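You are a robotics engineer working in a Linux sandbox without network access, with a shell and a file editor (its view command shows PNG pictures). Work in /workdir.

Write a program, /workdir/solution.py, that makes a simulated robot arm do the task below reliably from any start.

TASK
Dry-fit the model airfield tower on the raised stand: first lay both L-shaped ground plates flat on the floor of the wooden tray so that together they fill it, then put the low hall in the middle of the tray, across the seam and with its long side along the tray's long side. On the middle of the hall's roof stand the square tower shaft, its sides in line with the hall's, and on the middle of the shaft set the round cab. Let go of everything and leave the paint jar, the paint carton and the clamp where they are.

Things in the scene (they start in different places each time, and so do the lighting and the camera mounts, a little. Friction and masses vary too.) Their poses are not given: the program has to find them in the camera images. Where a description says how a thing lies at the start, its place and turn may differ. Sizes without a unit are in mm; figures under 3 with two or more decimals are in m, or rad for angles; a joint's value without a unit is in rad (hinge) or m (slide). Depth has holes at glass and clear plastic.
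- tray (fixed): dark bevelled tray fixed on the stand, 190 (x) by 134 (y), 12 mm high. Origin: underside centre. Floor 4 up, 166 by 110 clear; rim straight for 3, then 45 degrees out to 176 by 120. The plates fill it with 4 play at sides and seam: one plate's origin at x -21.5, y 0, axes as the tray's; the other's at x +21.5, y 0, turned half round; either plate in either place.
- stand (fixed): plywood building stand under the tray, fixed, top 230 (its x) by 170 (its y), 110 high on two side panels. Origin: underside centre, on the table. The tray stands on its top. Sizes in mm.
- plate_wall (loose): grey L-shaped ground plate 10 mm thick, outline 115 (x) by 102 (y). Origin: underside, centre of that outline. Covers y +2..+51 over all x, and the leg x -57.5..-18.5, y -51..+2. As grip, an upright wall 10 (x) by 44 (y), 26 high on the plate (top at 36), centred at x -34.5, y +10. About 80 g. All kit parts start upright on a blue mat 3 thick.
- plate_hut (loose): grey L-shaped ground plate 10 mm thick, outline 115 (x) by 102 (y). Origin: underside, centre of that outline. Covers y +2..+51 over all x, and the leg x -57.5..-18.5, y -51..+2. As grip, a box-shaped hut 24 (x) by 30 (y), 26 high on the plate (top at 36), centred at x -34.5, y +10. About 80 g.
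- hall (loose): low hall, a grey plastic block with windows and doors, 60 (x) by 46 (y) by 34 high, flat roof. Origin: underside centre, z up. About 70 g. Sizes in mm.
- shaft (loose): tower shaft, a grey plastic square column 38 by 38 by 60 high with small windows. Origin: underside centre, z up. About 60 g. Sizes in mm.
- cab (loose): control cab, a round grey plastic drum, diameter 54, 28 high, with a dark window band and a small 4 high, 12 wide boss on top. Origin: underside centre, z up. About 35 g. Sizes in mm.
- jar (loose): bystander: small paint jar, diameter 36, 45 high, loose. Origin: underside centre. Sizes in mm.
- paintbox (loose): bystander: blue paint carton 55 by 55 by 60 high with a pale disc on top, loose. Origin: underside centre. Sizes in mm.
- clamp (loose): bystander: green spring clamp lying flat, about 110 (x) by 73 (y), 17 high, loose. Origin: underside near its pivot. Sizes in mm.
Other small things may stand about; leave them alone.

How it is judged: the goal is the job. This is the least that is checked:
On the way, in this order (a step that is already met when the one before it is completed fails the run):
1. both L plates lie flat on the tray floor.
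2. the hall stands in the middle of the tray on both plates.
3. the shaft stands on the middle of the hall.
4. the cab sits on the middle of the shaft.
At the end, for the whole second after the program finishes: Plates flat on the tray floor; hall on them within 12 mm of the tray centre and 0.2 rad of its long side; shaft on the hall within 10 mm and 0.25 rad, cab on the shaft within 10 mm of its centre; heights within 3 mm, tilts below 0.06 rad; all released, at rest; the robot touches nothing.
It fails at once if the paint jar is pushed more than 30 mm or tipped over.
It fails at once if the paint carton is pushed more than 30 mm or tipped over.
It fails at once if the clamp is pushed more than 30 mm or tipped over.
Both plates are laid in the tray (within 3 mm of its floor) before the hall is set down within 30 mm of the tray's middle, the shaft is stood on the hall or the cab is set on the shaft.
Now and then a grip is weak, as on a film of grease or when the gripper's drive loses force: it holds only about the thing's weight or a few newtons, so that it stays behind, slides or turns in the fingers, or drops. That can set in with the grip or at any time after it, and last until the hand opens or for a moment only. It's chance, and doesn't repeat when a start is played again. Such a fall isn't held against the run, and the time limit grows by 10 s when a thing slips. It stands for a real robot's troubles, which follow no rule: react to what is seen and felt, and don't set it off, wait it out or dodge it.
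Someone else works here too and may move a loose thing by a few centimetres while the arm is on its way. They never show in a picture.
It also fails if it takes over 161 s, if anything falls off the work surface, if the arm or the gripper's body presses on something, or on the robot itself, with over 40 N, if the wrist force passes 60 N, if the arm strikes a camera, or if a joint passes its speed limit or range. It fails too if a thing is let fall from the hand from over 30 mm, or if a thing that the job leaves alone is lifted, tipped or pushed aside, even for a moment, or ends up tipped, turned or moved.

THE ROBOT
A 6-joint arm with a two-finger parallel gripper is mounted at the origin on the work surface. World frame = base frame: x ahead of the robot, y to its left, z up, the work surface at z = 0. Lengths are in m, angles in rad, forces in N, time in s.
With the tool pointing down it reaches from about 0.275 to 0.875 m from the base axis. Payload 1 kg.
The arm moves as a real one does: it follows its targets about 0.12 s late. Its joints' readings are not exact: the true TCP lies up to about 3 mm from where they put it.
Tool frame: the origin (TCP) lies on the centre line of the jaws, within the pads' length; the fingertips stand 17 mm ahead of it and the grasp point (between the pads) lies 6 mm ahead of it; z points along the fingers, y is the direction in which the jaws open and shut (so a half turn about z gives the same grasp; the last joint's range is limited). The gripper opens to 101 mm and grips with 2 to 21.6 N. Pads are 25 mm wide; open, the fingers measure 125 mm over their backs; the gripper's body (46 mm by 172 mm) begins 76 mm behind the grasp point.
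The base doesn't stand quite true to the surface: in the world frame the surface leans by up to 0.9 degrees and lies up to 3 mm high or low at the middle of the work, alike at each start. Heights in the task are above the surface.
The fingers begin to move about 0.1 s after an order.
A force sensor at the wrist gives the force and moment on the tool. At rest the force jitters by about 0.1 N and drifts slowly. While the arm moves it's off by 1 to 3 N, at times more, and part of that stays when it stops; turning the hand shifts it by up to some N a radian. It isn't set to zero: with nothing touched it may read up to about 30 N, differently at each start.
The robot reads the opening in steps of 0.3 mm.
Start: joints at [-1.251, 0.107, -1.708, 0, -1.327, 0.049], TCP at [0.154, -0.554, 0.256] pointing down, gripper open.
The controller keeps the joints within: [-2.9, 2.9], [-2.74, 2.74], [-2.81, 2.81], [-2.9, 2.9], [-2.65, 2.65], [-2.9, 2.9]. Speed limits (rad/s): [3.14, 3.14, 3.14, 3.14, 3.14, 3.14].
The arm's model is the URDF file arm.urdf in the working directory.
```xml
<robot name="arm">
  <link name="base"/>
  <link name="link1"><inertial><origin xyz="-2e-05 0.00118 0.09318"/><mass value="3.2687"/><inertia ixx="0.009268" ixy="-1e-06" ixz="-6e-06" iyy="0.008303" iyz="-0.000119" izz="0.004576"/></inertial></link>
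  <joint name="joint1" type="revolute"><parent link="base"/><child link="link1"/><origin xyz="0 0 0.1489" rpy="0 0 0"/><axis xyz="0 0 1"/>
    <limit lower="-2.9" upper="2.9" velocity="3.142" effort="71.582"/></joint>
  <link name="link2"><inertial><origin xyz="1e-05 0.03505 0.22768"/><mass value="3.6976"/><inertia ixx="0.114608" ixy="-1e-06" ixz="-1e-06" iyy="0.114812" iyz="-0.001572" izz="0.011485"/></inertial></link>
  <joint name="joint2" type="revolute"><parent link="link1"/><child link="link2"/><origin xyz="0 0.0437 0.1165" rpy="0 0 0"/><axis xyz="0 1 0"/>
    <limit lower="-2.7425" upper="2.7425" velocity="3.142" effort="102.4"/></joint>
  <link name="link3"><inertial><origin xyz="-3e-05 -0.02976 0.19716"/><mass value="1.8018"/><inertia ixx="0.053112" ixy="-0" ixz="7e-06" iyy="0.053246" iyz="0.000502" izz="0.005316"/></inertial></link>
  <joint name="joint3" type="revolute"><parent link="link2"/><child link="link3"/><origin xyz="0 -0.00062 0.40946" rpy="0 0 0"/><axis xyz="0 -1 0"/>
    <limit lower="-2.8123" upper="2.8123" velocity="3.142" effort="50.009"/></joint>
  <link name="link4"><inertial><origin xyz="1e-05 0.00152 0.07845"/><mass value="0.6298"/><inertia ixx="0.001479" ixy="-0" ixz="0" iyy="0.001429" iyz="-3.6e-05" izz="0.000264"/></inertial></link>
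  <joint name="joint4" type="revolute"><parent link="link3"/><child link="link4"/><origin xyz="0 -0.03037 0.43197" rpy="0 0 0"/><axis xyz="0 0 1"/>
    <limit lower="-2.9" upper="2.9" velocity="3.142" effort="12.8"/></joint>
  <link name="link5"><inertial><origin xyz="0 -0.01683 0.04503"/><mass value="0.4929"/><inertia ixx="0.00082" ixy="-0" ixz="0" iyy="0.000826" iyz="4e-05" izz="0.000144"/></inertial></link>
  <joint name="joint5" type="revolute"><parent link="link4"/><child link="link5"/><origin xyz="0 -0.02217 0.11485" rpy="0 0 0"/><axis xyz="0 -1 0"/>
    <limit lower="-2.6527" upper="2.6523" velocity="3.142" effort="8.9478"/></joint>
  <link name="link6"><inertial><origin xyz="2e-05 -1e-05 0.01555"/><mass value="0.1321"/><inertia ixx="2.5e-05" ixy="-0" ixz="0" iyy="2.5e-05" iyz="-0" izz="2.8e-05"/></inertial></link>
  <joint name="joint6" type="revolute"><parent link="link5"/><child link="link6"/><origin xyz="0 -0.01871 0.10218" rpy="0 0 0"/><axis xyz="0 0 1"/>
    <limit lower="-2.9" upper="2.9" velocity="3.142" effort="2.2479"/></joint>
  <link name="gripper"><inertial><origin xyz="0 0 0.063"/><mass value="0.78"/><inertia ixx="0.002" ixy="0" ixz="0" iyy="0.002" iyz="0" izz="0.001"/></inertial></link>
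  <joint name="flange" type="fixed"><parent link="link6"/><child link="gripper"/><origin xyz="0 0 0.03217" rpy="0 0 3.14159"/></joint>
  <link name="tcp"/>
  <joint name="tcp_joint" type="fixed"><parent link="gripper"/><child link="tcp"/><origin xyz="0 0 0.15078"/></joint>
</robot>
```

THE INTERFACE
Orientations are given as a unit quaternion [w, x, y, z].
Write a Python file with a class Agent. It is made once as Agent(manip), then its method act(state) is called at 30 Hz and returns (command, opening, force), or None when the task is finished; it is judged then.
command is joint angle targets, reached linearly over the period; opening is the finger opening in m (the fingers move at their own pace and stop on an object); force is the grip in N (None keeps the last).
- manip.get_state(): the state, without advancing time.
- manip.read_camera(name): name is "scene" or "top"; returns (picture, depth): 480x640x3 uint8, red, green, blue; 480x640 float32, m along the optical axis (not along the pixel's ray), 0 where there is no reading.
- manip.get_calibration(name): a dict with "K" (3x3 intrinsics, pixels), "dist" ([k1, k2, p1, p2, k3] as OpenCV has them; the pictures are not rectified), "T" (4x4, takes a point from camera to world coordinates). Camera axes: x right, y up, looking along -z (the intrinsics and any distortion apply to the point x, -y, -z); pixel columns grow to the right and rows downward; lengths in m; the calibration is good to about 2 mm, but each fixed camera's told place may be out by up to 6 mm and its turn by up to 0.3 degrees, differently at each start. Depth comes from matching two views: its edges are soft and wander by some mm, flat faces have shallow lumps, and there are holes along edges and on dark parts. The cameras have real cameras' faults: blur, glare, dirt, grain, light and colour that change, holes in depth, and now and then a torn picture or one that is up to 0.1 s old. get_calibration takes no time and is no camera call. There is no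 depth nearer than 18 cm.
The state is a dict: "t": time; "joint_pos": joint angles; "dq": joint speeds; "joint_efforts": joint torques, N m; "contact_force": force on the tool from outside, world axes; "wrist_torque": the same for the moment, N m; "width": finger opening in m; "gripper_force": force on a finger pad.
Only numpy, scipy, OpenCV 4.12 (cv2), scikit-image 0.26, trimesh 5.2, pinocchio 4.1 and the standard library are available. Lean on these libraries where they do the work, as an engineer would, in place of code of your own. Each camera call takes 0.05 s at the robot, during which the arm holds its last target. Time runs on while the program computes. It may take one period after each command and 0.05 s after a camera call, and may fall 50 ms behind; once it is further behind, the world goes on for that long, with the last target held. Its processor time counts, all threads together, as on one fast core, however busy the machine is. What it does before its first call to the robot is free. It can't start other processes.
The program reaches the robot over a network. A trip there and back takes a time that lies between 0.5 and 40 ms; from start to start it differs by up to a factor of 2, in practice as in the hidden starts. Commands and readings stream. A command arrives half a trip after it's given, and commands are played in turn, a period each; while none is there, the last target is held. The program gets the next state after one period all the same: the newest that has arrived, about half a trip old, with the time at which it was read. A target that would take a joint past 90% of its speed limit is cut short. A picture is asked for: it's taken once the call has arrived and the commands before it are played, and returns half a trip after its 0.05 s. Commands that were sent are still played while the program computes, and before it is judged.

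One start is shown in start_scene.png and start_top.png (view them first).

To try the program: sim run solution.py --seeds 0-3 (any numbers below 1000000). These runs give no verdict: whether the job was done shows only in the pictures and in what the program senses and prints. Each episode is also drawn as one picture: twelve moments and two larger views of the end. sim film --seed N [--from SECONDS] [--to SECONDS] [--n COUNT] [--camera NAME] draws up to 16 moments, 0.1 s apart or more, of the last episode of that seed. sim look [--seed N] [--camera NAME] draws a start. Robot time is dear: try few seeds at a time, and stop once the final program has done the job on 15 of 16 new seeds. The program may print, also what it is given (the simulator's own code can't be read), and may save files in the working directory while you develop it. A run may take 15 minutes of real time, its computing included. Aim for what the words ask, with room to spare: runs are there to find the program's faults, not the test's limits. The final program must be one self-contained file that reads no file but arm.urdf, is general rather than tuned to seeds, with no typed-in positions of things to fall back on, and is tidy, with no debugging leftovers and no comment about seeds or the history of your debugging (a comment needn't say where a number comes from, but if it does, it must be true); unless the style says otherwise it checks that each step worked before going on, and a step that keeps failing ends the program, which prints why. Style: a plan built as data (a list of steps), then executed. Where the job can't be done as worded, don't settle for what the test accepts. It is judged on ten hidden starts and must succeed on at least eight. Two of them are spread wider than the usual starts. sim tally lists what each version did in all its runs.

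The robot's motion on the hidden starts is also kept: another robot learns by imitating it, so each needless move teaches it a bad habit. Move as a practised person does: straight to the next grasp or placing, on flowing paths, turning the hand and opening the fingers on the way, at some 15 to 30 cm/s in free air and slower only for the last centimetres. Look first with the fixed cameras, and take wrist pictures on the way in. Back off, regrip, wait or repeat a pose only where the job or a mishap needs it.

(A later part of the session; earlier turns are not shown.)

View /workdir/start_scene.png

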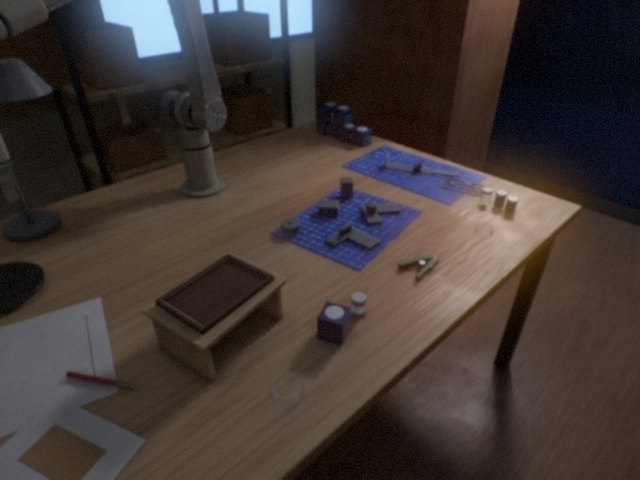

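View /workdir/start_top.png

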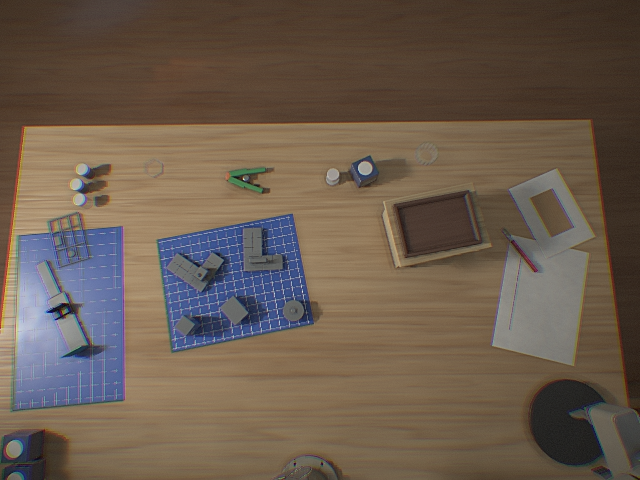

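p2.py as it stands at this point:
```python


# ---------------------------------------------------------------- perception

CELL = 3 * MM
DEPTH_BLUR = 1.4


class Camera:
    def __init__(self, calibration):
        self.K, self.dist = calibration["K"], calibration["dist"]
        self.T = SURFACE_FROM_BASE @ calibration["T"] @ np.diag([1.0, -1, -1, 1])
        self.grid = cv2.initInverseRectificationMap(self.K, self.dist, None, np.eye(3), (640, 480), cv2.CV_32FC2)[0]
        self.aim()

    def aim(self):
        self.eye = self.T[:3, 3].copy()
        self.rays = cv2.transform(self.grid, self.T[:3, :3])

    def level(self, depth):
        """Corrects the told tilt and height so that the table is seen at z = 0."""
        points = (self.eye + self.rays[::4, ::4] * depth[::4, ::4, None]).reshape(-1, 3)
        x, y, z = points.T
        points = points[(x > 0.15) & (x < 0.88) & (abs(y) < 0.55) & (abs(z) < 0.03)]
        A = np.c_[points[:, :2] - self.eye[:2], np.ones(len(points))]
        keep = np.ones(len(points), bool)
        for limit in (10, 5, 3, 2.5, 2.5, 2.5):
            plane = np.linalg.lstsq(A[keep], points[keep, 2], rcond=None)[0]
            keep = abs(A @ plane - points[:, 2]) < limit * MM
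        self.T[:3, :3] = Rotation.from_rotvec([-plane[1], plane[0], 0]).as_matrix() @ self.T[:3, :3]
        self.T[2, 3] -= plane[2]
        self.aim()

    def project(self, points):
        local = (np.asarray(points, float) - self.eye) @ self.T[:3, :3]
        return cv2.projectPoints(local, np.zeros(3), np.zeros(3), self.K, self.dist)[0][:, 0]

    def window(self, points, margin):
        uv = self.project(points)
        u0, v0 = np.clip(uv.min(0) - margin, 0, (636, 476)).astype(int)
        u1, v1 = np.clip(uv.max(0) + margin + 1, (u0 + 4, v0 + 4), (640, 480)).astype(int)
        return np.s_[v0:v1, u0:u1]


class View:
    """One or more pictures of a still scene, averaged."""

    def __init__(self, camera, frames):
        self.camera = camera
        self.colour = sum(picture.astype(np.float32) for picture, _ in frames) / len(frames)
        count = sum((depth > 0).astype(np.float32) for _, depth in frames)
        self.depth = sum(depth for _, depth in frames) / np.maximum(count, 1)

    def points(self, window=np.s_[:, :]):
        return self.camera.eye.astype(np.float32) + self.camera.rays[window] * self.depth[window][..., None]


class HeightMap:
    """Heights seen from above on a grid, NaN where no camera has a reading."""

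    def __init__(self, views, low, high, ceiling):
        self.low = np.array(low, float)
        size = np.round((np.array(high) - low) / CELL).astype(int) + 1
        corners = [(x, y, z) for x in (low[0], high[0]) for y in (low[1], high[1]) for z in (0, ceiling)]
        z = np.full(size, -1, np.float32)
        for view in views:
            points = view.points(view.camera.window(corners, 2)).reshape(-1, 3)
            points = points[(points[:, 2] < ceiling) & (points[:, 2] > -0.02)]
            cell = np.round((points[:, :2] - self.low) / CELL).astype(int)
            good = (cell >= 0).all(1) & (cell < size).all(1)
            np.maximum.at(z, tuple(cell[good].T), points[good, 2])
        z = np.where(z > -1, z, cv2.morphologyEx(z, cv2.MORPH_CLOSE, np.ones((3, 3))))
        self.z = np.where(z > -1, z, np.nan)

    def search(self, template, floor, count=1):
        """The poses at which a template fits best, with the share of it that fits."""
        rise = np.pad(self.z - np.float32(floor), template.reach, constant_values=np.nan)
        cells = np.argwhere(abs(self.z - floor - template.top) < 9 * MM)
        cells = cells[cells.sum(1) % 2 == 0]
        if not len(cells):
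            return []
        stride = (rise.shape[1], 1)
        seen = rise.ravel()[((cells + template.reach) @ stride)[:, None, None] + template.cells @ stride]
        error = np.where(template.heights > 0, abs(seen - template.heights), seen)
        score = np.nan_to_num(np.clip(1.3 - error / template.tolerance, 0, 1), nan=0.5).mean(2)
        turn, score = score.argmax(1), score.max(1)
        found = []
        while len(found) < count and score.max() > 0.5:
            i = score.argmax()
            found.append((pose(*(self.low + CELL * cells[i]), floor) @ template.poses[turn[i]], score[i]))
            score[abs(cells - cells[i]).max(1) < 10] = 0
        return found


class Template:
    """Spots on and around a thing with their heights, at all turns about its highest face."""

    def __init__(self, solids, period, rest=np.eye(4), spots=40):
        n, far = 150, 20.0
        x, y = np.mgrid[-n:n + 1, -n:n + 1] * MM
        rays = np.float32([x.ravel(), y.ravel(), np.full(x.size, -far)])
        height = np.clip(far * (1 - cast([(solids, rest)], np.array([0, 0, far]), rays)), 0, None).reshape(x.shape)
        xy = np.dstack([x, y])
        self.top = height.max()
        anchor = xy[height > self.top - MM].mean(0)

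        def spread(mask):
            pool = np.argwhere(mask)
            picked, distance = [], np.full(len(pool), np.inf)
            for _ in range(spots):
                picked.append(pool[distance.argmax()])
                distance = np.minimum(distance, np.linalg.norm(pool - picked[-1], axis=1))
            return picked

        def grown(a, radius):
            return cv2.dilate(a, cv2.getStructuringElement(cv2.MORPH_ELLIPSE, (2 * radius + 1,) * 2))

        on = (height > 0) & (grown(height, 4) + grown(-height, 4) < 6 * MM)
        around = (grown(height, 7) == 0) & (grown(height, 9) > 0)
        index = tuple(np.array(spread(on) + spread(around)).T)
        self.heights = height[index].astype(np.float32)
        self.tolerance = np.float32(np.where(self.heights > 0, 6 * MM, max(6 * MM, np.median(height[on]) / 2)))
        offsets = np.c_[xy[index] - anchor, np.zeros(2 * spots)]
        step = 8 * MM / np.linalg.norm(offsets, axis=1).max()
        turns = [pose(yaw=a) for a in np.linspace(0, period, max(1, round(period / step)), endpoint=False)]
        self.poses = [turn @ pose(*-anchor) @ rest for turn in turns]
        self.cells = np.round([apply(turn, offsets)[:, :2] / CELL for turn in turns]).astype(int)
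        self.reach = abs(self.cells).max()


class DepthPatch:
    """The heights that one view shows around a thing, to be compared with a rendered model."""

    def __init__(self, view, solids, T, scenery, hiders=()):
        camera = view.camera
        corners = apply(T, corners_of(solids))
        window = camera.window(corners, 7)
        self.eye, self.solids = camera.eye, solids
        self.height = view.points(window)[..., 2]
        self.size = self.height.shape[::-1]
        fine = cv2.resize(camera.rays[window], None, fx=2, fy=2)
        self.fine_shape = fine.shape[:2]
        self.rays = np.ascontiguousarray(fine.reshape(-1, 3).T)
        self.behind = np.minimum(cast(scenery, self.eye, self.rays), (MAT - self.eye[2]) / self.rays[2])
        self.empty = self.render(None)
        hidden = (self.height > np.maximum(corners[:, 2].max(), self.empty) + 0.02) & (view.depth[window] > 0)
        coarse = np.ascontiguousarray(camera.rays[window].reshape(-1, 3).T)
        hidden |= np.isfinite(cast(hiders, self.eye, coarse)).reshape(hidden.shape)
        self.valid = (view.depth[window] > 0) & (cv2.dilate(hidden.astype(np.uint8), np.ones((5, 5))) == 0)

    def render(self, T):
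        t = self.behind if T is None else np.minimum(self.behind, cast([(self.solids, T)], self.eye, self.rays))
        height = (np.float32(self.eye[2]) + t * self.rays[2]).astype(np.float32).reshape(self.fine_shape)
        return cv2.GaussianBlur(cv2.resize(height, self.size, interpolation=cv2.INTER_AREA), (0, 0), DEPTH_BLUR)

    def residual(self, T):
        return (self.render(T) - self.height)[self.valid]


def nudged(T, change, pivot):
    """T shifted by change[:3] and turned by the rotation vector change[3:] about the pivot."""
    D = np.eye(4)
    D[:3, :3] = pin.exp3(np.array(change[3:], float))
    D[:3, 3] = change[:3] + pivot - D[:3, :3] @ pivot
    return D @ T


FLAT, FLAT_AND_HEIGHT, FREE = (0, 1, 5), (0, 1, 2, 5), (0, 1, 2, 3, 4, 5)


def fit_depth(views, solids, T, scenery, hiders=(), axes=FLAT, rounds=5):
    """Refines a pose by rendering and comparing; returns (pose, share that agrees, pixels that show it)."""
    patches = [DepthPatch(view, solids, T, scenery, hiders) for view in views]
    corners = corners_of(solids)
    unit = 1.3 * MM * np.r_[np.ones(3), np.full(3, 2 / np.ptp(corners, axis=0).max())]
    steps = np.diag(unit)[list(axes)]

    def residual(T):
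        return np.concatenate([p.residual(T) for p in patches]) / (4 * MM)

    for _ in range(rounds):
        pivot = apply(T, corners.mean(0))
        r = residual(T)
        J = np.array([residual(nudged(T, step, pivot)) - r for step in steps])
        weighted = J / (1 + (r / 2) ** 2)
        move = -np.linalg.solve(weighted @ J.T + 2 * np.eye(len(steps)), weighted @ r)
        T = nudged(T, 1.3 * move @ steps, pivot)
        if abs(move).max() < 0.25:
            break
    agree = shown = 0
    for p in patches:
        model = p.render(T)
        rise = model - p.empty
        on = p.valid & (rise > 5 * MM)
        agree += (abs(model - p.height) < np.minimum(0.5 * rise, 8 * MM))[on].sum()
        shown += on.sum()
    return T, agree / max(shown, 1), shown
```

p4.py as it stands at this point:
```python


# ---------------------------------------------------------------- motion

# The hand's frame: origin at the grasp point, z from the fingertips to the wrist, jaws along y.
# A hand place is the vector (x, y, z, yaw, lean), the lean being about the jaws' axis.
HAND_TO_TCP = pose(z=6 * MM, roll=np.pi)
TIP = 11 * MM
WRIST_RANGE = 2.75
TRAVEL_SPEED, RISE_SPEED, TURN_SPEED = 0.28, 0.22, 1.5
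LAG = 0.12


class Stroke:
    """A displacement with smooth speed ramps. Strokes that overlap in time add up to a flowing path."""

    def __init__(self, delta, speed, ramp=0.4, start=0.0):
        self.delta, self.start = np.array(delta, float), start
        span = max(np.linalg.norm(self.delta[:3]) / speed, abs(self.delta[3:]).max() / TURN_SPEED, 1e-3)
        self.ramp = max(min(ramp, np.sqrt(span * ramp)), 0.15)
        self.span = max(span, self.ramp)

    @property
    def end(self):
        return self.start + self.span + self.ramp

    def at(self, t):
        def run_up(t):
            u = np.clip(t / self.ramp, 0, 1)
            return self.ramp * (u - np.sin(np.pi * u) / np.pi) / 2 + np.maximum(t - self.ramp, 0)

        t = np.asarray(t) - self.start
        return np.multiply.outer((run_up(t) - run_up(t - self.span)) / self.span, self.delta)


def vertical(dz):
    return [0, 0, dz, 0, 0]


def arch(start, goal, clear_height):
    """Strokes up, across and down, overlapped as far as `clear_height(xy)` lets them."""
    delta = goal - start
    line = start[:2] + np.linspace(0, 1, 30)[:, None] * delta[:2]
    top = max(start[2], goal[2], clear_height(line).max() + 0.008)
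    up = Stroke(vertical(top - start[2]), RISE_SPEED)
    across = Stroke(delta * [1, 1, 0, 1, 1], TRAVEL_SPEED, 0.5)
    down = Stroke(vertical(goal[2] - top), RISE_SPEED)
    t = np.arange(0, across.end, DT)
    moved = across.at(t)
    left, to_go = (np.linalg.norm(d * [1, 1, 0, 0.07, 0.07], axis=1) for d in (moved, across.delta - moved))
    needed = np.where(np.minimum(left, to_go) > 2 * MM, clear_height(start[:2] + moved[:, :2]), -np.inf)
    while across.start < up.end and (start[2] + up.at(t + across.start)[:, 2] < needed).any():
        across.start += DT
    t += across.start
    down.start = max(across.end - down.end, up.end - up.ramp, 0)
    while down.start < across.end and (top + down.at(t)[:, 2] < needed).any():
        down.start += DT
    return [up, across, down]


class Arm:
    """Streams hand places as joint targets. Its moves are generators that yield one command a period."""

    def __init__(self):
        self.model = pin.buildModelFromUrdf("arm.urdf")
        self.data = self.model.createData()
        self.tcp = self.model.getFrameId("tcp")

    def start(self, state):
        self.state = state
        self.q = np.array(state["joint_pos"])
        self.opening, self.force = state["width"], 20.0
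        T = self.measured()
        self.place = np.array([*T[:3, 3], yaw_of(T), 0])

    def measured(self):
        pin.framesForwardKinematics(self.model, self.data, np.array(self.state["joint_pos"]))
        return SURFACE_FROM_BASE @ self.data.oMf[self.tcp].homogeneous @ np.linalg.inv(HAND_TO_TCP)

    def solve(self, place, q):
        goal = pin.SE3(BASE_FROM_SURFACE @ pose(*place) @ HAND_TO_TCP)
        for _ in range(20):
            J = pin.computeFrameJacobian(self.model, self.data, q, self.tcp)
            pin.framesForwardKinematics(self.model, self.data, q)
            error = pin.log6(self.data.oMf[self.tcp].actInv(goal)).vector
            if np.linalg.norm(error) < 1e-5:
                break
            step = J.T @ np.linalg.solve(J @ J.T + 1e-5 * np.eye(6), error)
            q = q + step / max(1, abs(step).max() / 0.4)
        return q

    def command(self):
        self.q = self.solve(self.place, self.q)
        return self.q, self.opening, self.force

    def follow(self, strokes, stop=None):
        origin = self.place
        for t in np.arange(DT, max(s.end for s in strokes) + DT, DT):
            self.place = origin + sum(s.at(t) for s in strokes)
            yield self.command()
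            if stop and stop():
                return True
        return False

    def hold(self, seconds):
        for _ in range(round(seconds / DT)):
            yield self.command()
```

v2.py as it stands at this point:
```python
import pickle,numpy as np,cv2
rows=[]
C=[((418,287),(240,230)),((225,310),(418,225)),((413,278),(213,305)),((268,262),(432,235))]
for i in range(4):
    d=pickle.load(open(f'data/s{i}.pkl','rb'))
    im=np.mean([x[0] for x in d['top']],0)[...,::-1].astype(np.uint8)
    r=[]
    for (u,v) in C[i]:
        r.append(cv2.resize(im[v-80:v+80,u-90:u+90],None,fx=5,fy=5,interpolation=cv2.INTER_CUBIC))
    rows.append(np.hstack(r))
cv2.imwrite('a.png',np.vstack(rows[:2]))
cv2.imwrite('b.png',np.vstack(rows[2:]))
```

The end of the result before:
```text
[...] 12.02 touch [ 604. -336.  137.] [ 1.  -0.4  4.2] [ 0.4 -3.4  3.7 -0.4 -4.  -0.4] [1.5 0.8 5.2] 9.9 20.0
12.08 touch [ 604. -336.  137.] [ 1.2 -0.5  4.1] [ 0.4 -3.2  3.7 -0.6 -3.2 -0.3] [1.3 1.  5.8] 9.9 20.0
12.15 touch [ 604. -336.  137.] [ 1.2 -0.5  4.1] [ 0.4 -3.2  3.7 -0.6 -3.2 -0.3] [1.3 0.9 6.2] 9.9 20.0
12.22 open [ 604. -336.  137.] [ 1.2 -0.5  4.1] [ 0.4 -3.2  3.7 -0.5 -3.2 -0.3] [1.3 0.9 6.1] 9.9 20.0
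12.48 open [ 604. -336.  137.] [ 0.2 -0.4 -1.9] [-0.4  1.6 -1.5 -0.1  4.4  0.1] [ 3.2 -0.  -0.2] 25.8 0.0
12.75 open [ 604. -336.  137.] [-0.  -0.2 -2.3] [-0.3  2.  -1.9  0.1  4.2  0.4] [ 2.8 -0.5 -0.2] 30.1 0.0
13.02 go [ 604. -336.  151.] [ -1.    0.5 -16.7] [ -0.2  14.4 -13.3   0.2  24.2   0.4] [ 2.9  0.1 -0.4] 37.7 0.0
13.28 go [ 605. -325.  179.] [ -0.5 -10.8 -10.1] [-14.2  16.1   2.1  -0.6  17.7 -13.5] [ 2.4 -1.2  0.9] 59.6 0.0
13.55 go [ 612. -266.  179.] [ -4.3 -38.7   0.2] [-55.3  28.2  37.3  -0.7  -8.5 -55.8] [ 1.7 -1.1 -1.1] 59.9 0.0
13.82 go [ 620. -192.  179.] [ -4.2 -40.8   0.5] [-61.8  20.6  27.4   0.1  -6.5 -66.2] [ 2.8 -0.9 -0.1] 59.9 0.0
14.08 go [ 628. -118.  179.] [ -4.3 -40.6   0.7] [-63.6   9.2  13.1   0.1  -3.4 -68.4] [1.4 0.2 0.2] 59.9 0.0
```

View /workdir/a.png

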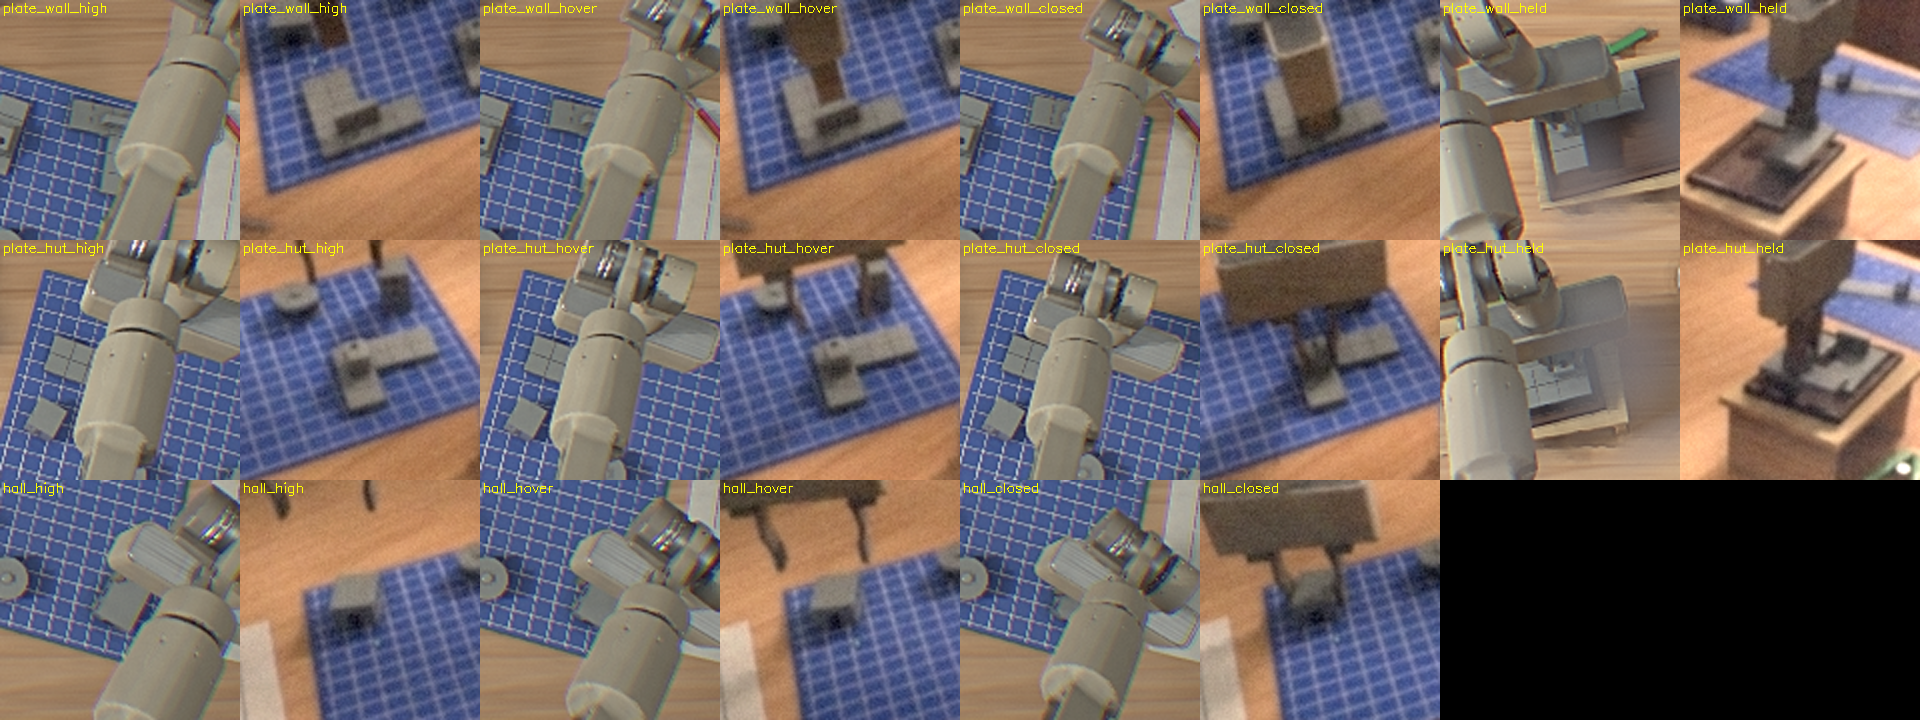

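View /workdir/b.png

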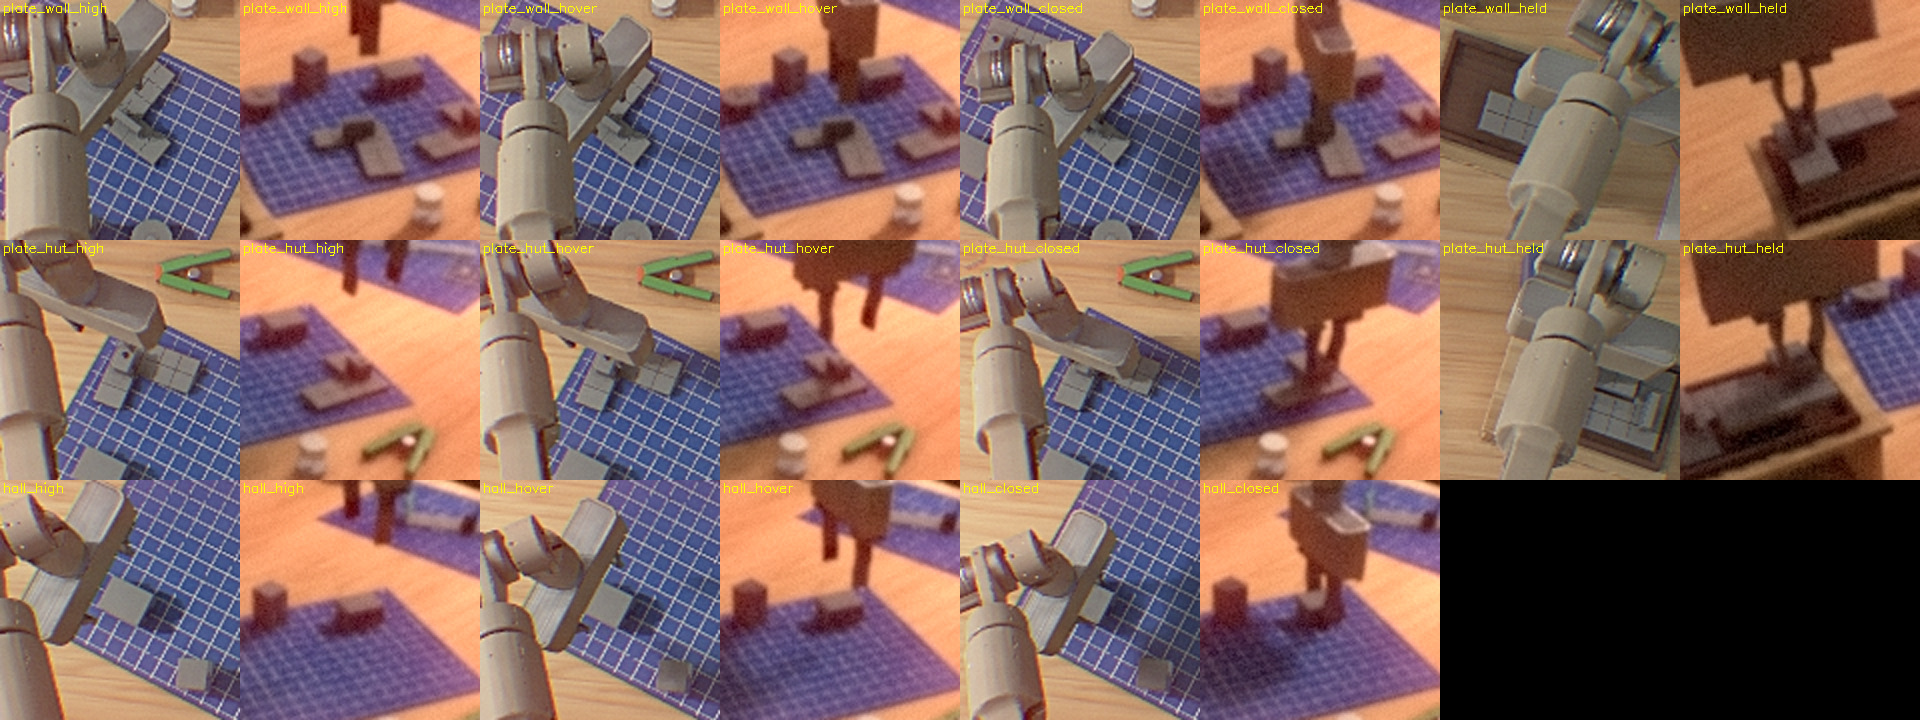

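```bash
cd /workdir; sim film --seed 0 --from 34.5 --to 40.5 --n 16 --camera scene; python - <<'E'
import pickle,numpy as np
for s in(0,3):
  cal,log,pics=pickle.load(open(f'data/e{s}.pkl','rb'))
  for i,(st,c,pl,tag) in enumerate(log):
    if (34.5<st['t']<41.5 and s==0 and i%8==0) or (s==3 and 40<st['t']<48 and i%6==0): print(round(st['t'],2),tag,(pl[:3]*1e3).round(),st['contact_force'].round(1),round(st['width']*1e3,1),round(st['gripper_force'],1))
  print([ (round(st['t'],1),round(st['gripper_force'],1)) for st,c,pl,tag in log if tag in('carry','lower') and abs(st['gripper_force']-20)>1][::8])
E
```

```text
picture: /workdir/pics/part_0_0.png
34.68 touch [637. 173. 140.] [ 3.1  6.4 -8.6] 46.0 20.0
34.95 touch [637. 173. 139.] [ 2.   6.1 -4.2] 46.0 20.0
35.22 open [637. 173. 139.] [ 3.4  6.4 -9.2] 47.0 0.1
35.48 open [637. 173. 139.] [  3.4   6.3 -10.4] 65.9 0.0
35.75 go [637. 173. 141.] [  3.4   6.4 -10.6] 65.9 0.0
36.02 go [637. 173. 174.] [  3.3   6.  -11.6] 73.8 0.0
36.28 go [626. 148. 187.] [  3.4   6.9 -10.3] 74.1 0.0
36.55 go [598.  84. 187.] [  4.6   6.1 -11. ] 74.1 0.0
36.82 go [568.  15. 187.] [  4.3   5.6 -11.1] 74.1 0.0
37.08 go [537. -53. 187.] [  4.5   5.1 -10.4] 74.1 0.0
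37.35 go [ 509. -118.  185.] [  5.1   5.8 -10.2] 74.1 0.0
37.62 go [ 498. -142.  161.] [  4.6   4.3 -11.2] 74.1 0.0
38.0 go [ 498. -142.  159.] [  5.1   5.5 -11.1] 74.1 0.0
38.27 go [ 498. -142.  126.] [  5.1   5.6 -10.3] 74.1 0.0
38.53 go [ 498. -142.   92.] [  5.    5.3 -10.9] 74.1 0.0
38.8 down [ 498. -142.   90.] [  5.4   5.3 -10.8] 74.1 0.0
39.18 down [ 498. -142.   77.] [  4.6   5.6 -10.4] 74.1 0.0
39.45 down [ 498. -142.   51.] [  4.4   5.2 -10.6] 74.1 0.0
39.72 down [ 498. -142.   47.] [  5.1   5.3 -11.1] 74.1 0.0
40.09 close [ 498. -142.   47.] [  5.1   5.4 -11. ] 66.2 0.0
40.36 close [ 498. -142.   47.] [  5.1   5.5 -11.1] 38.1 20.0
40.62 close [ 498. -142.   47.] [  5.1   5.5 -10.9] 38.1 5.8
40.89 carry [ 498. -142.   47.] [  5.    5.6 -10.7] 38.1 5.8
41.27 carry [ 498. -142.   70.] [  5.2   5.3 -12.5] 38.1 5.8
[(40.9, 5.8), (41.3, 5.8), (41.5, 0.0), (41.8, 0.0), (42.1, 0.0), (42.3, 0.0), (42.6, 0.0), (42.9, 0.0), (43.1, 0.0), (43.4, 0.0), (43.8, 0.0), (44.1, 0.0), (44.3, 0.0), (52.9, 9.8), (53.1, 9.8), (53.4, 9.8), (53.7, 9.8), (53.9, 9.8), (54.2, 9.8), (54.5, 9.8), (54.7, 9.8), (55.0, 9.8), (55.3, 9.8), (55.5, 9.8), (55.9, 9.8), (56.2, 9.8), (56.4, 9.8)]
40.11 go [426. 146.  93.] [ 2.6 -0.8 -0.5] 74.1 0.0
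40.31 go [426. 146.  90.] [ 2.1 -0.9 -0.7] 74.1 0.0
40.63 down [426. 146.  89.] [ 2.1 -0.8  0.1] 74.1 0.0
40.83 down [426. 146.  74.] [ 2.4 -0.5  0.9] 74.1 0.0
41.03 down [426. 146.  53.] [ 2.2 -0.7  0. ] 74.1 0.0
41.23 down [426. 146.  47.] [ 2.5 -0.8 -0.2] 74.1 0.0
41.55 close [426. 146.  47.] [ 2.2 -0.6 -0.3] 74.1 0.0
41.75 close [426. 146.  47.] [ 2.3 -0.9 -0.1] 61.9 0.0
41.95 close [426. 146.  47.] [ 2.3 -0.5 -0.1] 38.1 20.0
42.15 close [426. 146.  47.] [ 2.2 -0.7  0.3] 38.1 20.0
42.35 close [426. 146.  47.] [ 2.3 -0.6  0.5] 38.1 20.0
42.67 carry [426. 146.  47.] [ 2.3 -0.6  0.9] 38.1 20.0
42.88 carry [426. 146.  64.] [ 2.4 -0.9 -1.6] 38.1 20.0
43.08 carry [426. 145. 106.] [ 1.8 -0.3 -1.5] 38.1 20.0
43.27 carry [432. 132. 150.] [ 2.6 -0.  -0.1] 38.1 20.0
43.48 carry [452.  91. 194.] [ 1.6  0.1 -0.4] 38.1 20.0
43.67 carry [476.  40. 223.] [ 2.5 -1.2 -0.7] 38.1 20.0
43.88 carry [500. -10. 227.] [ 2.1 -0.4 -0.6] 38.1 20.0
44.08 carry [524. -61. 227.] [ 2.1 -0.7 -0.7] 38.1 20.0
44.27 carry [ 548. -112.  227.] [ 2.1 -0.7 -0.9] 38.1 20.0
44.48 carry [ 572. -162.  227.] [ 2.8 -0.  -0.4] 38.1 20.0
44.67 carry [ 596. -213.  227.] [ 2.2 -0.9 -1.2] 38.1 20.0
44.88 carry [ 618. -259.  227.] [ 2.6 -1.1 -0.6] 38.1 20.0
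45.08 carry [ 629. -281.  227.] [ 2.7 -1.4 -0.3] 38.1 20.0
45.27 carry [ 630. -283.  227.] [ 2.5 -0.9 -1.1] 38.1 20.0
45.48 carry [ 630. -283.  227.] [ 2.1 -0.5 -0.6] 38.1 20.0
45.79 lower [ 630. -283.  225.] [ 2.3 -0.4 -0.7] 38.1 20.0
45.99 lower [ 630. -283.  214.] [ 2.2 -0.6  0.1] 38.1 20.0
46.19 lower [ 630. -283.  208.] [ 2.4 -0.4 -1.2] 38.1 20.0
46.39 lower [ 630. -283.  208.] [ 2.2 -0.4 -0.4] 38.1 20.0
46.59 touch [ 630. -283.  207.] [ 2.3 -0.7 -1. ] 38.1 20.0
46.79 touch [ 630. -283.  205.] [ 2.1 -0.5 -0.3] 38.1 20.0
46.99 touch [ 630. -283.  203.] [ 1.9 -0.1  3.2] 38.1 20.0
47.19 touch [ 630. -283.  202.] [1.6 0.2 6.4] 38.1 20.0
47.39 open [ 630. -283.  202.] [1.5 0.1 6.5] 38.1 20.0
47.59 open [ 630. -283.  202.] [ 1.7 -1.  -1.1] 50.0 0.0
47.79 open [ 630. -283.  202.] [ 2.5 -0.8  0.5] 57.9 0.0
47.99 go [ 630. -283.  203.] [ 2.4 -0.6 -0.1] 57.9 0.0
[(44.7, 15.0)]
```

View /workdir/pics/part_0_0.png

```bash
cd /workdir; python - <<'E'
import pickle,numpy as np
for s,a,b in((0,40.3,41.6),(3,44.4,45),(0,51.8,53.2)):
  cal,log,pics=pickle.load(open(f'data/e{s}.pkl','rb'))
  for i,(st,c,pl,tag) in enumerate(log):
    if a<st['t']<b: print(round(st['t'],2),tag,(pl[2]*1e3).round(),st['contact_force'].round(1),round(st['width']*1e3,1),round(st['gripper_force'],1))
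E
```

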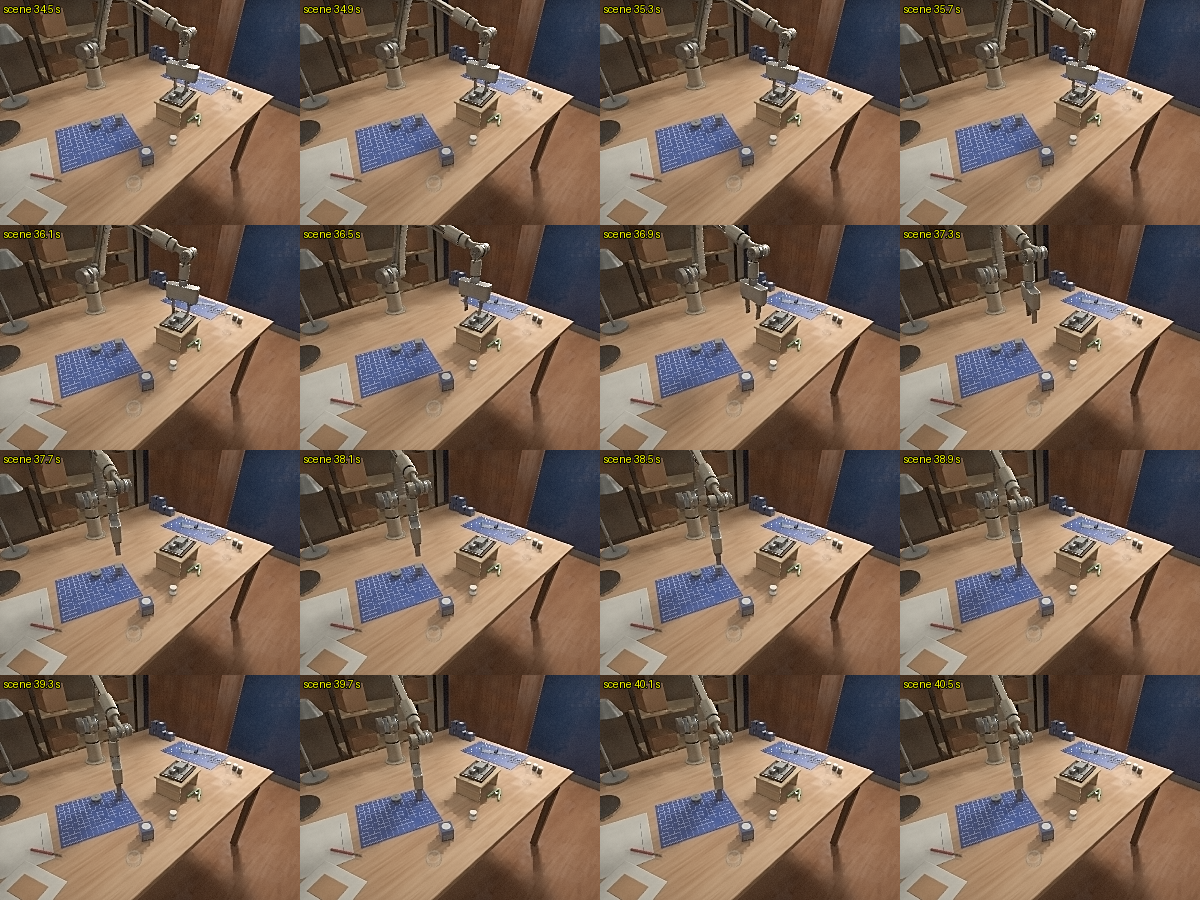

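```text
40.33 close 47.0 [  5.2   5.3 -10.3] 38.1 20.0
40.36 close 47.0 [  5.1   5.5 -11.1] 38.1 20.0
40.39 close 47.0 [  5.1   5.4 -10.7] 38.1 20.0
40.42 close 47.0 [  5.1   5.5 -10.8] 38.1 20.0
40.46 close 47.0 [  5.    5.6 -10.9] 38.1 20.0
40.49 close 47.0 [  5.2   5.4 -11.1] 38.1 8.0
40.52 close 47.0 [  5.1   5.5 -10.8] 38.1 6.3
40.56 close 47.0 [  5.2   5.4 -10.6] 38.1 5.9
40.59 close 47.0 [  5.1   5.4 -10.8] 38.1 5.8
40.62 close 47.0 [  5.1   5.5 -10.9] 38.1 5.8
40.66 close 47.0 [  5.3   5.4 -10.7] 38.1 5.8
40.69 close 47.0 [  5.    5.4 -10.6] 38.1 5.8
40.73 close 47.0 [  5.1   5.5 -10.8] 38.1 5.8
40.76 close 47.0 [  5.1   5.4 -10.7] 38.1 5.8
40.79 close 47.0 [  5.1   5.5 -10.6] 38.1 5.8
40.83 close 47.0 [  5.1   5.5 -10.9] 38.1 5.8
40.86 close 47.0 [  5.1   5.5 -10.6] 38.1 5.8
40.89 carry 47.0 [  5.    5.6 -10.7] 38.1 5.8
41.04 carry 47.0 [  5.    5.6 -10.7] 38.1 5.8
41.08 carry 48.0 [  5.    5.5 -10.7] 38.1 5.8
41.11 carry 50.0 [  5.1   5.5 -10.7] 38.1 5.8
41.14 carry 52.0 [  5.    5.5 -10.8] 38.1 5.8
41.17 carry 55.0 [  5.4   5.5 -11.4] 38.1 5.8
41.21 carry 59.0 [  5.3   5.3 -11.7] 38.1 5.8
41.24 carry 64.0 [  5.3   5.2 -12. ] 38.1 5.8
41.27 carry 70.0 [  5.2   5.3 -12.5] 38.1 5.8
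41.31 carry 77.0 [  5.2   5.6 -12.6] 38.1 5.8
41.34 carry 84.0 [  5.    5.7 -12.7] 38.1 5.8
41.38 carry 91.0 [  4.4   5.2 -12.4] 38.1 5.8
41.41 carry 98.0 [  5.1   5.3 -12.7] 38.1 5.8
41.44 carry 106.0 [  5.2   5.1 -12.4] 36.7 0.0
41.48 carry 113.0 [  5.2   5.6 -12.1] 27.1 0.0
41.51 carry 120.0 [  5.1   5.2 -11.2] 17.5 0.0
41.54 carry 128.0 [  5.1   4.7 -10.4] 8.9 0.0
41.58 carry 135.0 [  5.2   4.7 -10.5] 4.6 0.0
44.41 carry 227.0 [ 2.8 -0.6 -0.6] 38.1 20.0
44.44 carry 227.0 [ 2.5 -0.9 -0.5] 38.1 20.0
44.48 carry 227.0 [ 2.8 -0.  -0.4] 38.1 20.0
44.51 carry 227.0 [ 2.2  0.1 -0.9] 38.1 20.0
44.54 carry 227.0 [ 1.9 -0.5 -1.1] 38.1 20.0
44.58 carry 227.0 [ 2.1 -0.8 -0.6] 38.1 20.0
44.61 carry 227.0 [ 2.2 -0.7 -0.4] 38.1 20.0
44.64 carry 227.0 [ 2.9 -0.7 -0.5] 38.1 20.0
44.67 carry 227.0 [ 2.2 -0.9 -1.2] 38.1 20.0
44.71 carry 227.0 [ 2.4 -1.4 -0.7] 38.1 20.0
44.74 carry 227.0 [ 1.9 -1.1 -0.1] 38.1 15.0
44.77 carry 227.0 [ 2.3 -0.7 -0.3] 38.1 5.8
44.81 carry 227.0 [ 3.1 -0.8 -0.7] 38.1 4.4
44.84 carry 227.0 [ 2.5 -1.  -0.8] 38.1 20.0
44.88 carry 227.0 [ 2.6 -1.1 -0.6] 38.1 20.0
44.91 carry 227.0 [ 2.4 -0.6 -0.3] 38.1 20.0
44.94 carry 227.0 [ 2.4 -1.5 -1. ] 38.1 20.0
44.98 carry 227.0 [ 1.8 -1.3 -0.8] 38.1 20.0
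51.81 close 19.0 [  0.6   4.9 -11. ] 73.5 0.0
51.84 close 19.0 [  0.2   4.8 -11. ] 68.8 0.0
51.88 close 19.0 [  0.4   4.9 -10.9] 63.9 0.0
51.91 close 19.0 [  0.4   4.9 -10.9] 59.2 0.0
51.94 close 19.0 [  0.4   5.  -11.1] 54.6 0.0
51.98 close 19.0 [  0.5   4.8 -10.9] 53.6 20.0
52.01 close 19.0 [  0.6   4.8 -10.9] 53.6 20.0
52.04 close 19.0 [  0.4   4.8 -10.9] 53.6 20.0
52.08 close 19.0 [  0.4   4.9 -10.8] 53.6 20.0
52.11 close 19.0 [  0.4   5.  -10.8] 53.6 20.0
52.14 close 19.0 [  0.6   4.9 -10.8] 53.6 11.6
52.17 close 19.0 [  0.5   4.8 -10.7] 53.6 10.2
52.21 close 19.0 [  0.4   4.9 -10.8] 53.6 9.9
52.24 close 19.0 [  0.4   4.8 -10.7] 53.6 9.8
52.27 close 19.0 [  0.4   4.8 -10.7] 53.6 9.8
52.31 close 19.0 [  0.4   4.8 -10.7] 53.6 9.8
52.34 close 19.0 [  0.4   4.8 -10.6] 53.6 9.8
52.38 close 19.0 [  0.6   4.8 -10.5] 53.6 9.8
52.41 close 19.0 [  0.4   4.9 -10.3] 53.6 9.8
52.44 close 19.0 [  0.7   4.9 -10.4] 53.6 9.8
52.48 close 19.0 [  0.4   4.9 -10.2] 53.6 9.8
52.51 close 19.0 [  0.5   4.7 -10.3] 53.6 9.8
52.54 carry 19.0 [  0.5   5.  -10.3] 53.6 9.8
52.69 carry 19.0 [  0.5   4.9 -10.2] 53.6 9.8
52.73 carry 20.0 [  0.4   4.9 -10.2] 53.6 9.8
52.76 carry 22.0 [  0.5   4.9 -10.1] 53.6 9.8
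52.79 carry 24.0 [  0.5   4.9 -10.1] 53.6 9.8
52.83 carry 27.0 [  0.8   4.7 -10.7] 53.6 9.8
52.86 carry 31.0 [  1.3   4.6 -11.6] 53.6 9.8
52.89 carry 36.0 [  0.5   4.5 -11.6] 53.6 9.8
52.92 carry 42.0 [  0.1   4.7 -12.2] 53.6 9.8
52.96 carry 49.0 [  0.1   4.8 -12. ] 53.6 9.8
52.99 carry 56.0 [  0.2   4.8 -12.1] 53.6 9.8
53.02 carry 63.0 [  0.2   4.7 -12.3] 53.6 9.8
53.06 carry 70.0 [  0.3   4.7 -11.8] 53.6 9.8
53.09 carry 78.0 [  0.3   4.9 -11.8] 53.6 9.8
53.12 carry 85.0 [  0.4   5.1 -11.5] 53.6 9.8
53.16 carry 92.0 [  0.6   4.7 -10.9] 53.6 9.8
53.19 carry 100.0 [  0.7   4.7 -10.9] 53.6 9.8
```

```bash
cd /workdir; cat > solution.py <<'E'
"""Dry-fits the model airfield tower: two ground plates, then the hall, the shaft and the cab.

The two fixed cameras find the things by matching their known shapes. The job is a list of
steps, each of which sets one part on another. While the hand hovers over the next part, one
look checks both that this part has not been moved and that the step before has worked.
"""
from collections import Counter, deque
from dataclasses import dataclass
from itertools import permutations

import cv2
import numpy as np
import pinocchio as pin
from scipy.ndimage import gaussian_filter1d
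from scipy.spatial.distance import cdist

cv2.setNumThreads(1)
MM = 1e-3
DT = 1 / 30


class Failure(Exception):
    """The job can't go on; the message says why."""


# ---------------------------------------------------------------- geometry

def pose(x=0.0, y=0.0, z=0.0, yaw=0.0, pitch=0.0, roll=0.0):
    T = np.eye(4)
    T[:3, :3] = pin.rpy.rpyToMatrix(float(roll), float(pitch), float(yaw))
    T[:3, 3] = x, y, z
    return T


def coordinates(T):
    """The arguments from which `pose` makes T."""
    return np.r_[T[:3, 3], pin.rpy.matrixToRpy(T[:3, :3])[::-1]]


def apply(T, points):
    return np.asarray(points) @ T[:3, :3].T + T[:3, 3]


def nudged(T, change, pivot):
    """T shifted by change[:3] and turned about the pivot by the rotation vector change[3:]."""
    D = np.eye(4)
    D[:3, :3] = pin.exp3(np.array(change[3:], float))
    D[:3, 3] = change[:3] + pivot - D[:3, :3] @ pivot
    return D @ T


def yaw_of(T):
    return np.arctan2(T[1, 0], T[0, 0])


def tilt_of(T):
    return np.arccos(np.clip(T[2, 2], -1, 1))


def wrap(angle, period=2 * np.pi):
    return (angle + period / 2) % period - period / 2


# All poses are kept in the frame of the work surface. Its height and lean against the robot's
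# base are the mean of both cameras' plane fits over many starts.
BASE_FROM_SURFACE = pose(z=0.0024, pitch=0.0060, roll=-0.0033)
SURFACE_FROM_BASE = np.linalg.inv(BASE_FROM_SURFACE)


class Prism:
    """An upright solid over a counter-clockwise outline, given in mm."""

    def __init__(self, outline, bottom, top):
        self.outline = np.array(outline, float) * MM
        self.bottom, self.top = bottom * MM, top * MM
        side = np.roll(self.outline, -1, 0) - self.outline
        out = np.c_[side[:, 1], -side[:, 0]] / np.linalg.norm(side, axis=1)[:, None]
        self.normals = np.r_[np.c_[out, np.zeros(len(out))], [[0, 0, 1], [0, 0, -1]]]
        self.offsets = np.r_[(out * self.outline).sum(1), self.top, -self.bottom]
        self.corners = np.array([[*p, z] for z in (self.bottom, self.top) for p in self.outline])

    def hit(self, T, eye, rays):
        """Where each ray (3 x N) enters the solid, which must be convex; inf for a miss."""
        normals = self.normals @ T[:3, :3].T
        gap = self.offsets - normals @ (eye - T[:3, 3])
        nearness = (normals / gap[:, None]).astype(np.float32) @ rays
        enter, leave = nearness[gap < 0].min(0), nearness[gap > 0].max(0)
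        return np.where(enter > np.maximum(leave, 0), 1 / np.maximum(enter, 1e-6), np.inf)


def box(x0, x1, y0, y1, z0, z1):
    return Prism([(x0, y0), (x1, y0), (x1, y1), (x0, y1)], z0, z1)


def drum(diameter, z0, z1, sides=16):
    angles = np.arange(sides) * 2 * np.pi / sides
    return Prism(diameter / 2 * np.c_[np.cos(angles), np.sin(angles)], z0, z1)


def corners_of(solids):
    return np.vstack([solid.corners for solid in solids])


def cast(bodies, eye, rays):
    """The nearest hit of each ray on a list of (solids, pose)."""
    t = np.full(rays.shape[1], np.inf, np.float32)
    for solids, T in bodies:
        for solid in solids:
            t = np.minimum(t, solid.hit(T, eye, rays))
    return t


def disc(radius):
    return cv2.getStructuringElement(cv2.MORPH_ELLIPSE, (2 * radius + 1,) * 2)


# ---------------------------------------------------------------- the things

@dataclass(frozen=True)
class Thing:
    solids: list
    outline: Prism
    period: float           # the turn about z after which it looks the same
    grips: tuple = ()       # (hand pose on the thing, width between the pads)
    tumbles: tuple = ()     # turns that lay it on a side


def plate(handle, width):
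    solids = [box(-57.5, 57.5, 2, 51, 0, 10), box(-57.5, -18.5, -51, 2, 0, 10), handle]
    outline = Prism([(-57.5, -51), (-18.5, -51), (-18.5, 2), (57.5, 2), (57.5, 51), (-57.5, 51)], 0, 10)
    grips = tuple((pose(-34.5 * MM, 10 * MM, 25.5 * MM, yaw), width * MM) for yaw in (-np.pi / 2, np.pi / 2))
    return Thing(solids, outline, 2 * np.pi, grips)


def block(solids, period, grip_height, tumbles):
    """A part that is gripped across any two opposite sides: from above, or aslant if it has tipped."""
    body = solids[0]
    grips = []
    for normal, offset in zip(body.normals[:-2], body.offsets):
        yaw = np.arctan2(-normal[0], normal[1])
        grips.append((pose(z=grip_height * MM, yaw=yaw), 2 * offset))
        for lean in (-np.pi / 4, np.pi / 4):
            grips.append((pose(z=body.top / 2, yaw=yaw, pitch=lean) @ pose(z=8 * MM), 2 * offset))
    return Thing(solids, body, period, tuple(grips), tumbles)


ON_END, ON_SIDE = pose(pitch=np.pi / 2), pose(roll=np.pi / 2)
PARTS = {
    "plate_wall": plate(box(-39.5, -29.5, -12, 32, 10, 36), 10),
    "plate_hut": plate(box(-46.5, -22.5, -5, 25, 10, 36), 24),
    "hall": block([box(-30, 30, -23, 23, 0, 34)], np.pi, 19, (ON_SIDE, ON_END)),
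    "shaft": block([box(-19, 19, -19, 19, 0, 60)], np.pi / 2, 35, (ON_SIDE,)),
    "cab": block([drum(54.6, 0, 28), box(-5, 5, -5, 5, 28, 32)], np.pi / 8, 17,
                 (ON_SIDE @ pose(yaw=np.pi / 16),)),
}
PLATES = ("plate_wall", "plate_hut")
THINGS = PARTS | {
    "stand": Thing([box(-115, 115, -85, 85, 100, 110)], box(-115, 115, -85, 85, 100, 110), np.pi),
    "tray": Thing([box(-95, 95, -67, 67, 0, 4), box(-95, -85, -67, 67, 0, 12), box(85, 95, -67, 67, 0, 12),
                   box(-95, 95, -67, -57, 0, 12), box(-95, 95, 57, 67, 0, 12)],
                  box(-95, 95, -67, 67, 0, 12), np.pi),
}
MAT, STAND_TOP, TRAY_FLOOR = 3 * MM, 110 * MM, 4 * MM

# The hand's frame: origin at the grasp point, z from the fingertips to the wrist, jaws along y.
HAND_TO_TCP = pose(z=6 * MM, roll=np.pi)
TIP = 11 * MM


def fingers(opening):
    half = opening / 2 / MM
    return [box(-12.5, 12.5, half, half + 13, -11, 76), box(-12.5, 12.5, -half - 13, -half, -11, 76)]


HAND_BODY = [box(-23, 23, -86, 86, 76, 140), drum(80, 140, 290, 8)]


# ---------------------------------------------------------------- seeing

CELL = 3 * MM
WORK_AREA = np.array([(0.12, -0.66), (0.93, 0.66)])
CEILING = 0.275             # nothing but the robot is higher
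DEPTH_BLUR = 1.4            # pixels
SHIFT, SHIFT_AND_HEIGHT, FREE = (0, 1, 5), (0, 1, 2, 5), (0, 1, 2, 3, 4, 5)


class Camera:
    def __init__(self, calibration):
        self.K, self.dist = calibration["K"], calibration["dist"]
        self.grid = cv2.initInverseRectificationMap(self.K, self.dist, None, np.eye(3), (640, 480), cv2.CV_32FC2)[0]
        self.grid = np.dstack([self.grid, np.ones((480, 640), np.float32)])
        self.mount(SURFACE_FROM_BASE @ calibration["T"] @ np.diag([1.0, -1, -1, 1]))

    def mount(self, T):
        self.T, self.eye = T, T[:3, 3]
        self.rays = cv2.transform(self.grid, T[:3, :3])

    def level(self, depth):
        """Corrects the told tilt and height so that the table is seen at z = 0."""
        points = (self.eye + self.rays[::4, ::4] * depth[::4, ::4, None]).reshape(-1, 3)
        x, y, z = points.T
        points = points[(x > 0.15) & (x < 0.88) & (abs(y) < 0.55) & (abs(z) < 0.03)]
        A = np.c_[points[:, :2] - self.eye[:2], np.ones(len(points))]
        keep = np.ones(len(points), bool)
        for limit in (10, 5, 3, 2.5, 2.5, 2.5):
            plane = np.linalg.lstsq(A[keep], points[keep, 2], rcond=None)[0]
            keep = abs(A @ plane - points[:, 2]) < limit * MM
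        self.mount(nudged(self.T, [0, 0, -plane[2], -plane[1], plane[0], 0], self.eye))

    def project(self, points):
        local = (np.asarray(points, float) - self.eye) @ self.T[:3, :3]
        return cv2.projectPoints(local, np.zeros(3), np.zeros(3), self.K, self.dist)[0][:, 0]

    def window(self, points, margin):
        uv = self.project(points)
        u0, v0 = np.clip(uv.min(0) - margin, 0, (636, 476)).astype(int)
        u1, v1 = np.clip(uv.max(0) + margin + 1, (u0 + 4, v0 + 4), (640, 480)).astype(int)
        return np.s_[v0:v1, u0:u1]


class View:
    """The mean of a camera's pictures of a still scene, with the robot masked out."""

    def __init__(self, camera, frames, robot=()):
        self.camera = camera
        self.colour = sum(picture.astype(np.float32) for picture, _ in frames) / len(frames)
        count = sum((depth > 0).astype(np.float32) for _, depth in frames)
        self.depth = sum(depth for _, depth in frames) / np.maximum(count, 1)
        high = np.float32(camera.eye[2]) + camera.rays[..., 2] * self.depth > CEILING
        hidden = (high & (count > 0)).astype(np.uint8)
        for solids, T in robot:
            for solid in solids:
                uv = np.clip(camera.project(apply(T, solid.corners)), -2000, 2000).round().astype(np.int32)
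                cv2.fillConvexPoly(hidden, cv2.convexHull(uv), 1)
        hidden |= cv2.dilate(hidden, disc(4)) & (count == 0)
        self.hidden = cv2.dilate(hidden, disc(2)) > 0
        self.valid = (count > 0) & ~self.hidden

    def points(self, window):
        return self.camera.eye.astype(np.float32) + self.camera.rays[window] * self.depth[window][..., None]


def cells_of(xy):
    return np.round((np.asarray(xy) - WORK_AREA[0]) / CELL).astype(int)


def centres_of(cells):
    return WORK_AREA[0] + CELL * np.asarray(cells)


GRID = tuple(cells_of(WORK_AREA[1]) + 1)


def seen_heights(views):
    """The heights that the views show on a grid over the work area; NaN where they show none."""
    z = np.full(GRID, -1, np.float32)
    for view in views:
        points = view.points(np.s_[:, :])[view.valid]
        cells = cells_of(points[:, :2])
        good = (cells >= 0).all(1) & (cells < GRID).all(1) & (points[:, 2] > -0.02)
        np.maximum.at(z, tuple(cells[good].T), points[good, 2])
    z = np.where(z > -1, z, cv2.morphologyEx(z, cv2.MORPH_CLOSE, np.ones((3, 3))))
    return np.where(z > -1, z, np.nan)


def model_heights(bodies):
    """The heights of a list of (solids, pose) on the same grid, each solid at its highest."""
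    z = np.zeros(GRID, np.float32)
    blocks = [apply(T, solid.corners) for solids, T in bodies for solid in solids]
    for corners in sorted(blocks, key=lambda c: c[:, 2].max()):
        hull = cv2.convexHull(cells_of(corners[:, :2])[:, ::-1].astype(np.int32))
        cv2.fillConvexPoly(z, hull, float(corners[:, 2].max()))
    return z


class Template:
    """Spots on and around a resting thing with their heights, at all turns about its highest face."""

    def __init__(self, solids, period, rest=np.eye(4), spots=40):
        rest = pose(z=-apply(rest, corners_of(solids))[:, 2].min()) @ rest
        x, y = np.mgrid[-90:91, -90:91] * MM
        far = 20.0
        rays = np.float32([x.ravel(), y.ravel(), np.full(x.size, -far)])
        height = np.clip(far * (1 - cast([(solids, rest)], np.array([0, 0, far]), rays)), 0, None).reshape(x.shape)
        xy = np.dstack([x, y])
        self.top = height.max()
        anchor = xy[height > self.top - MM].mean(0)

        def spread(mask):
            pool = np.argwhere(mask)
            picked, distance = [], np.full(len(pool), np.inf)
            for _ in range(spots):
                picked.append(pool[distance.argmax()])
                distance = np.minimum(distance, np.linalg.norm(pool - picked[-1], axis=1))
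            return picked

        on = (height > 0) & (cv2.morphologyEx(height, cv2.MORPH_GRADIENT, disc(4)) < 8 * MM)
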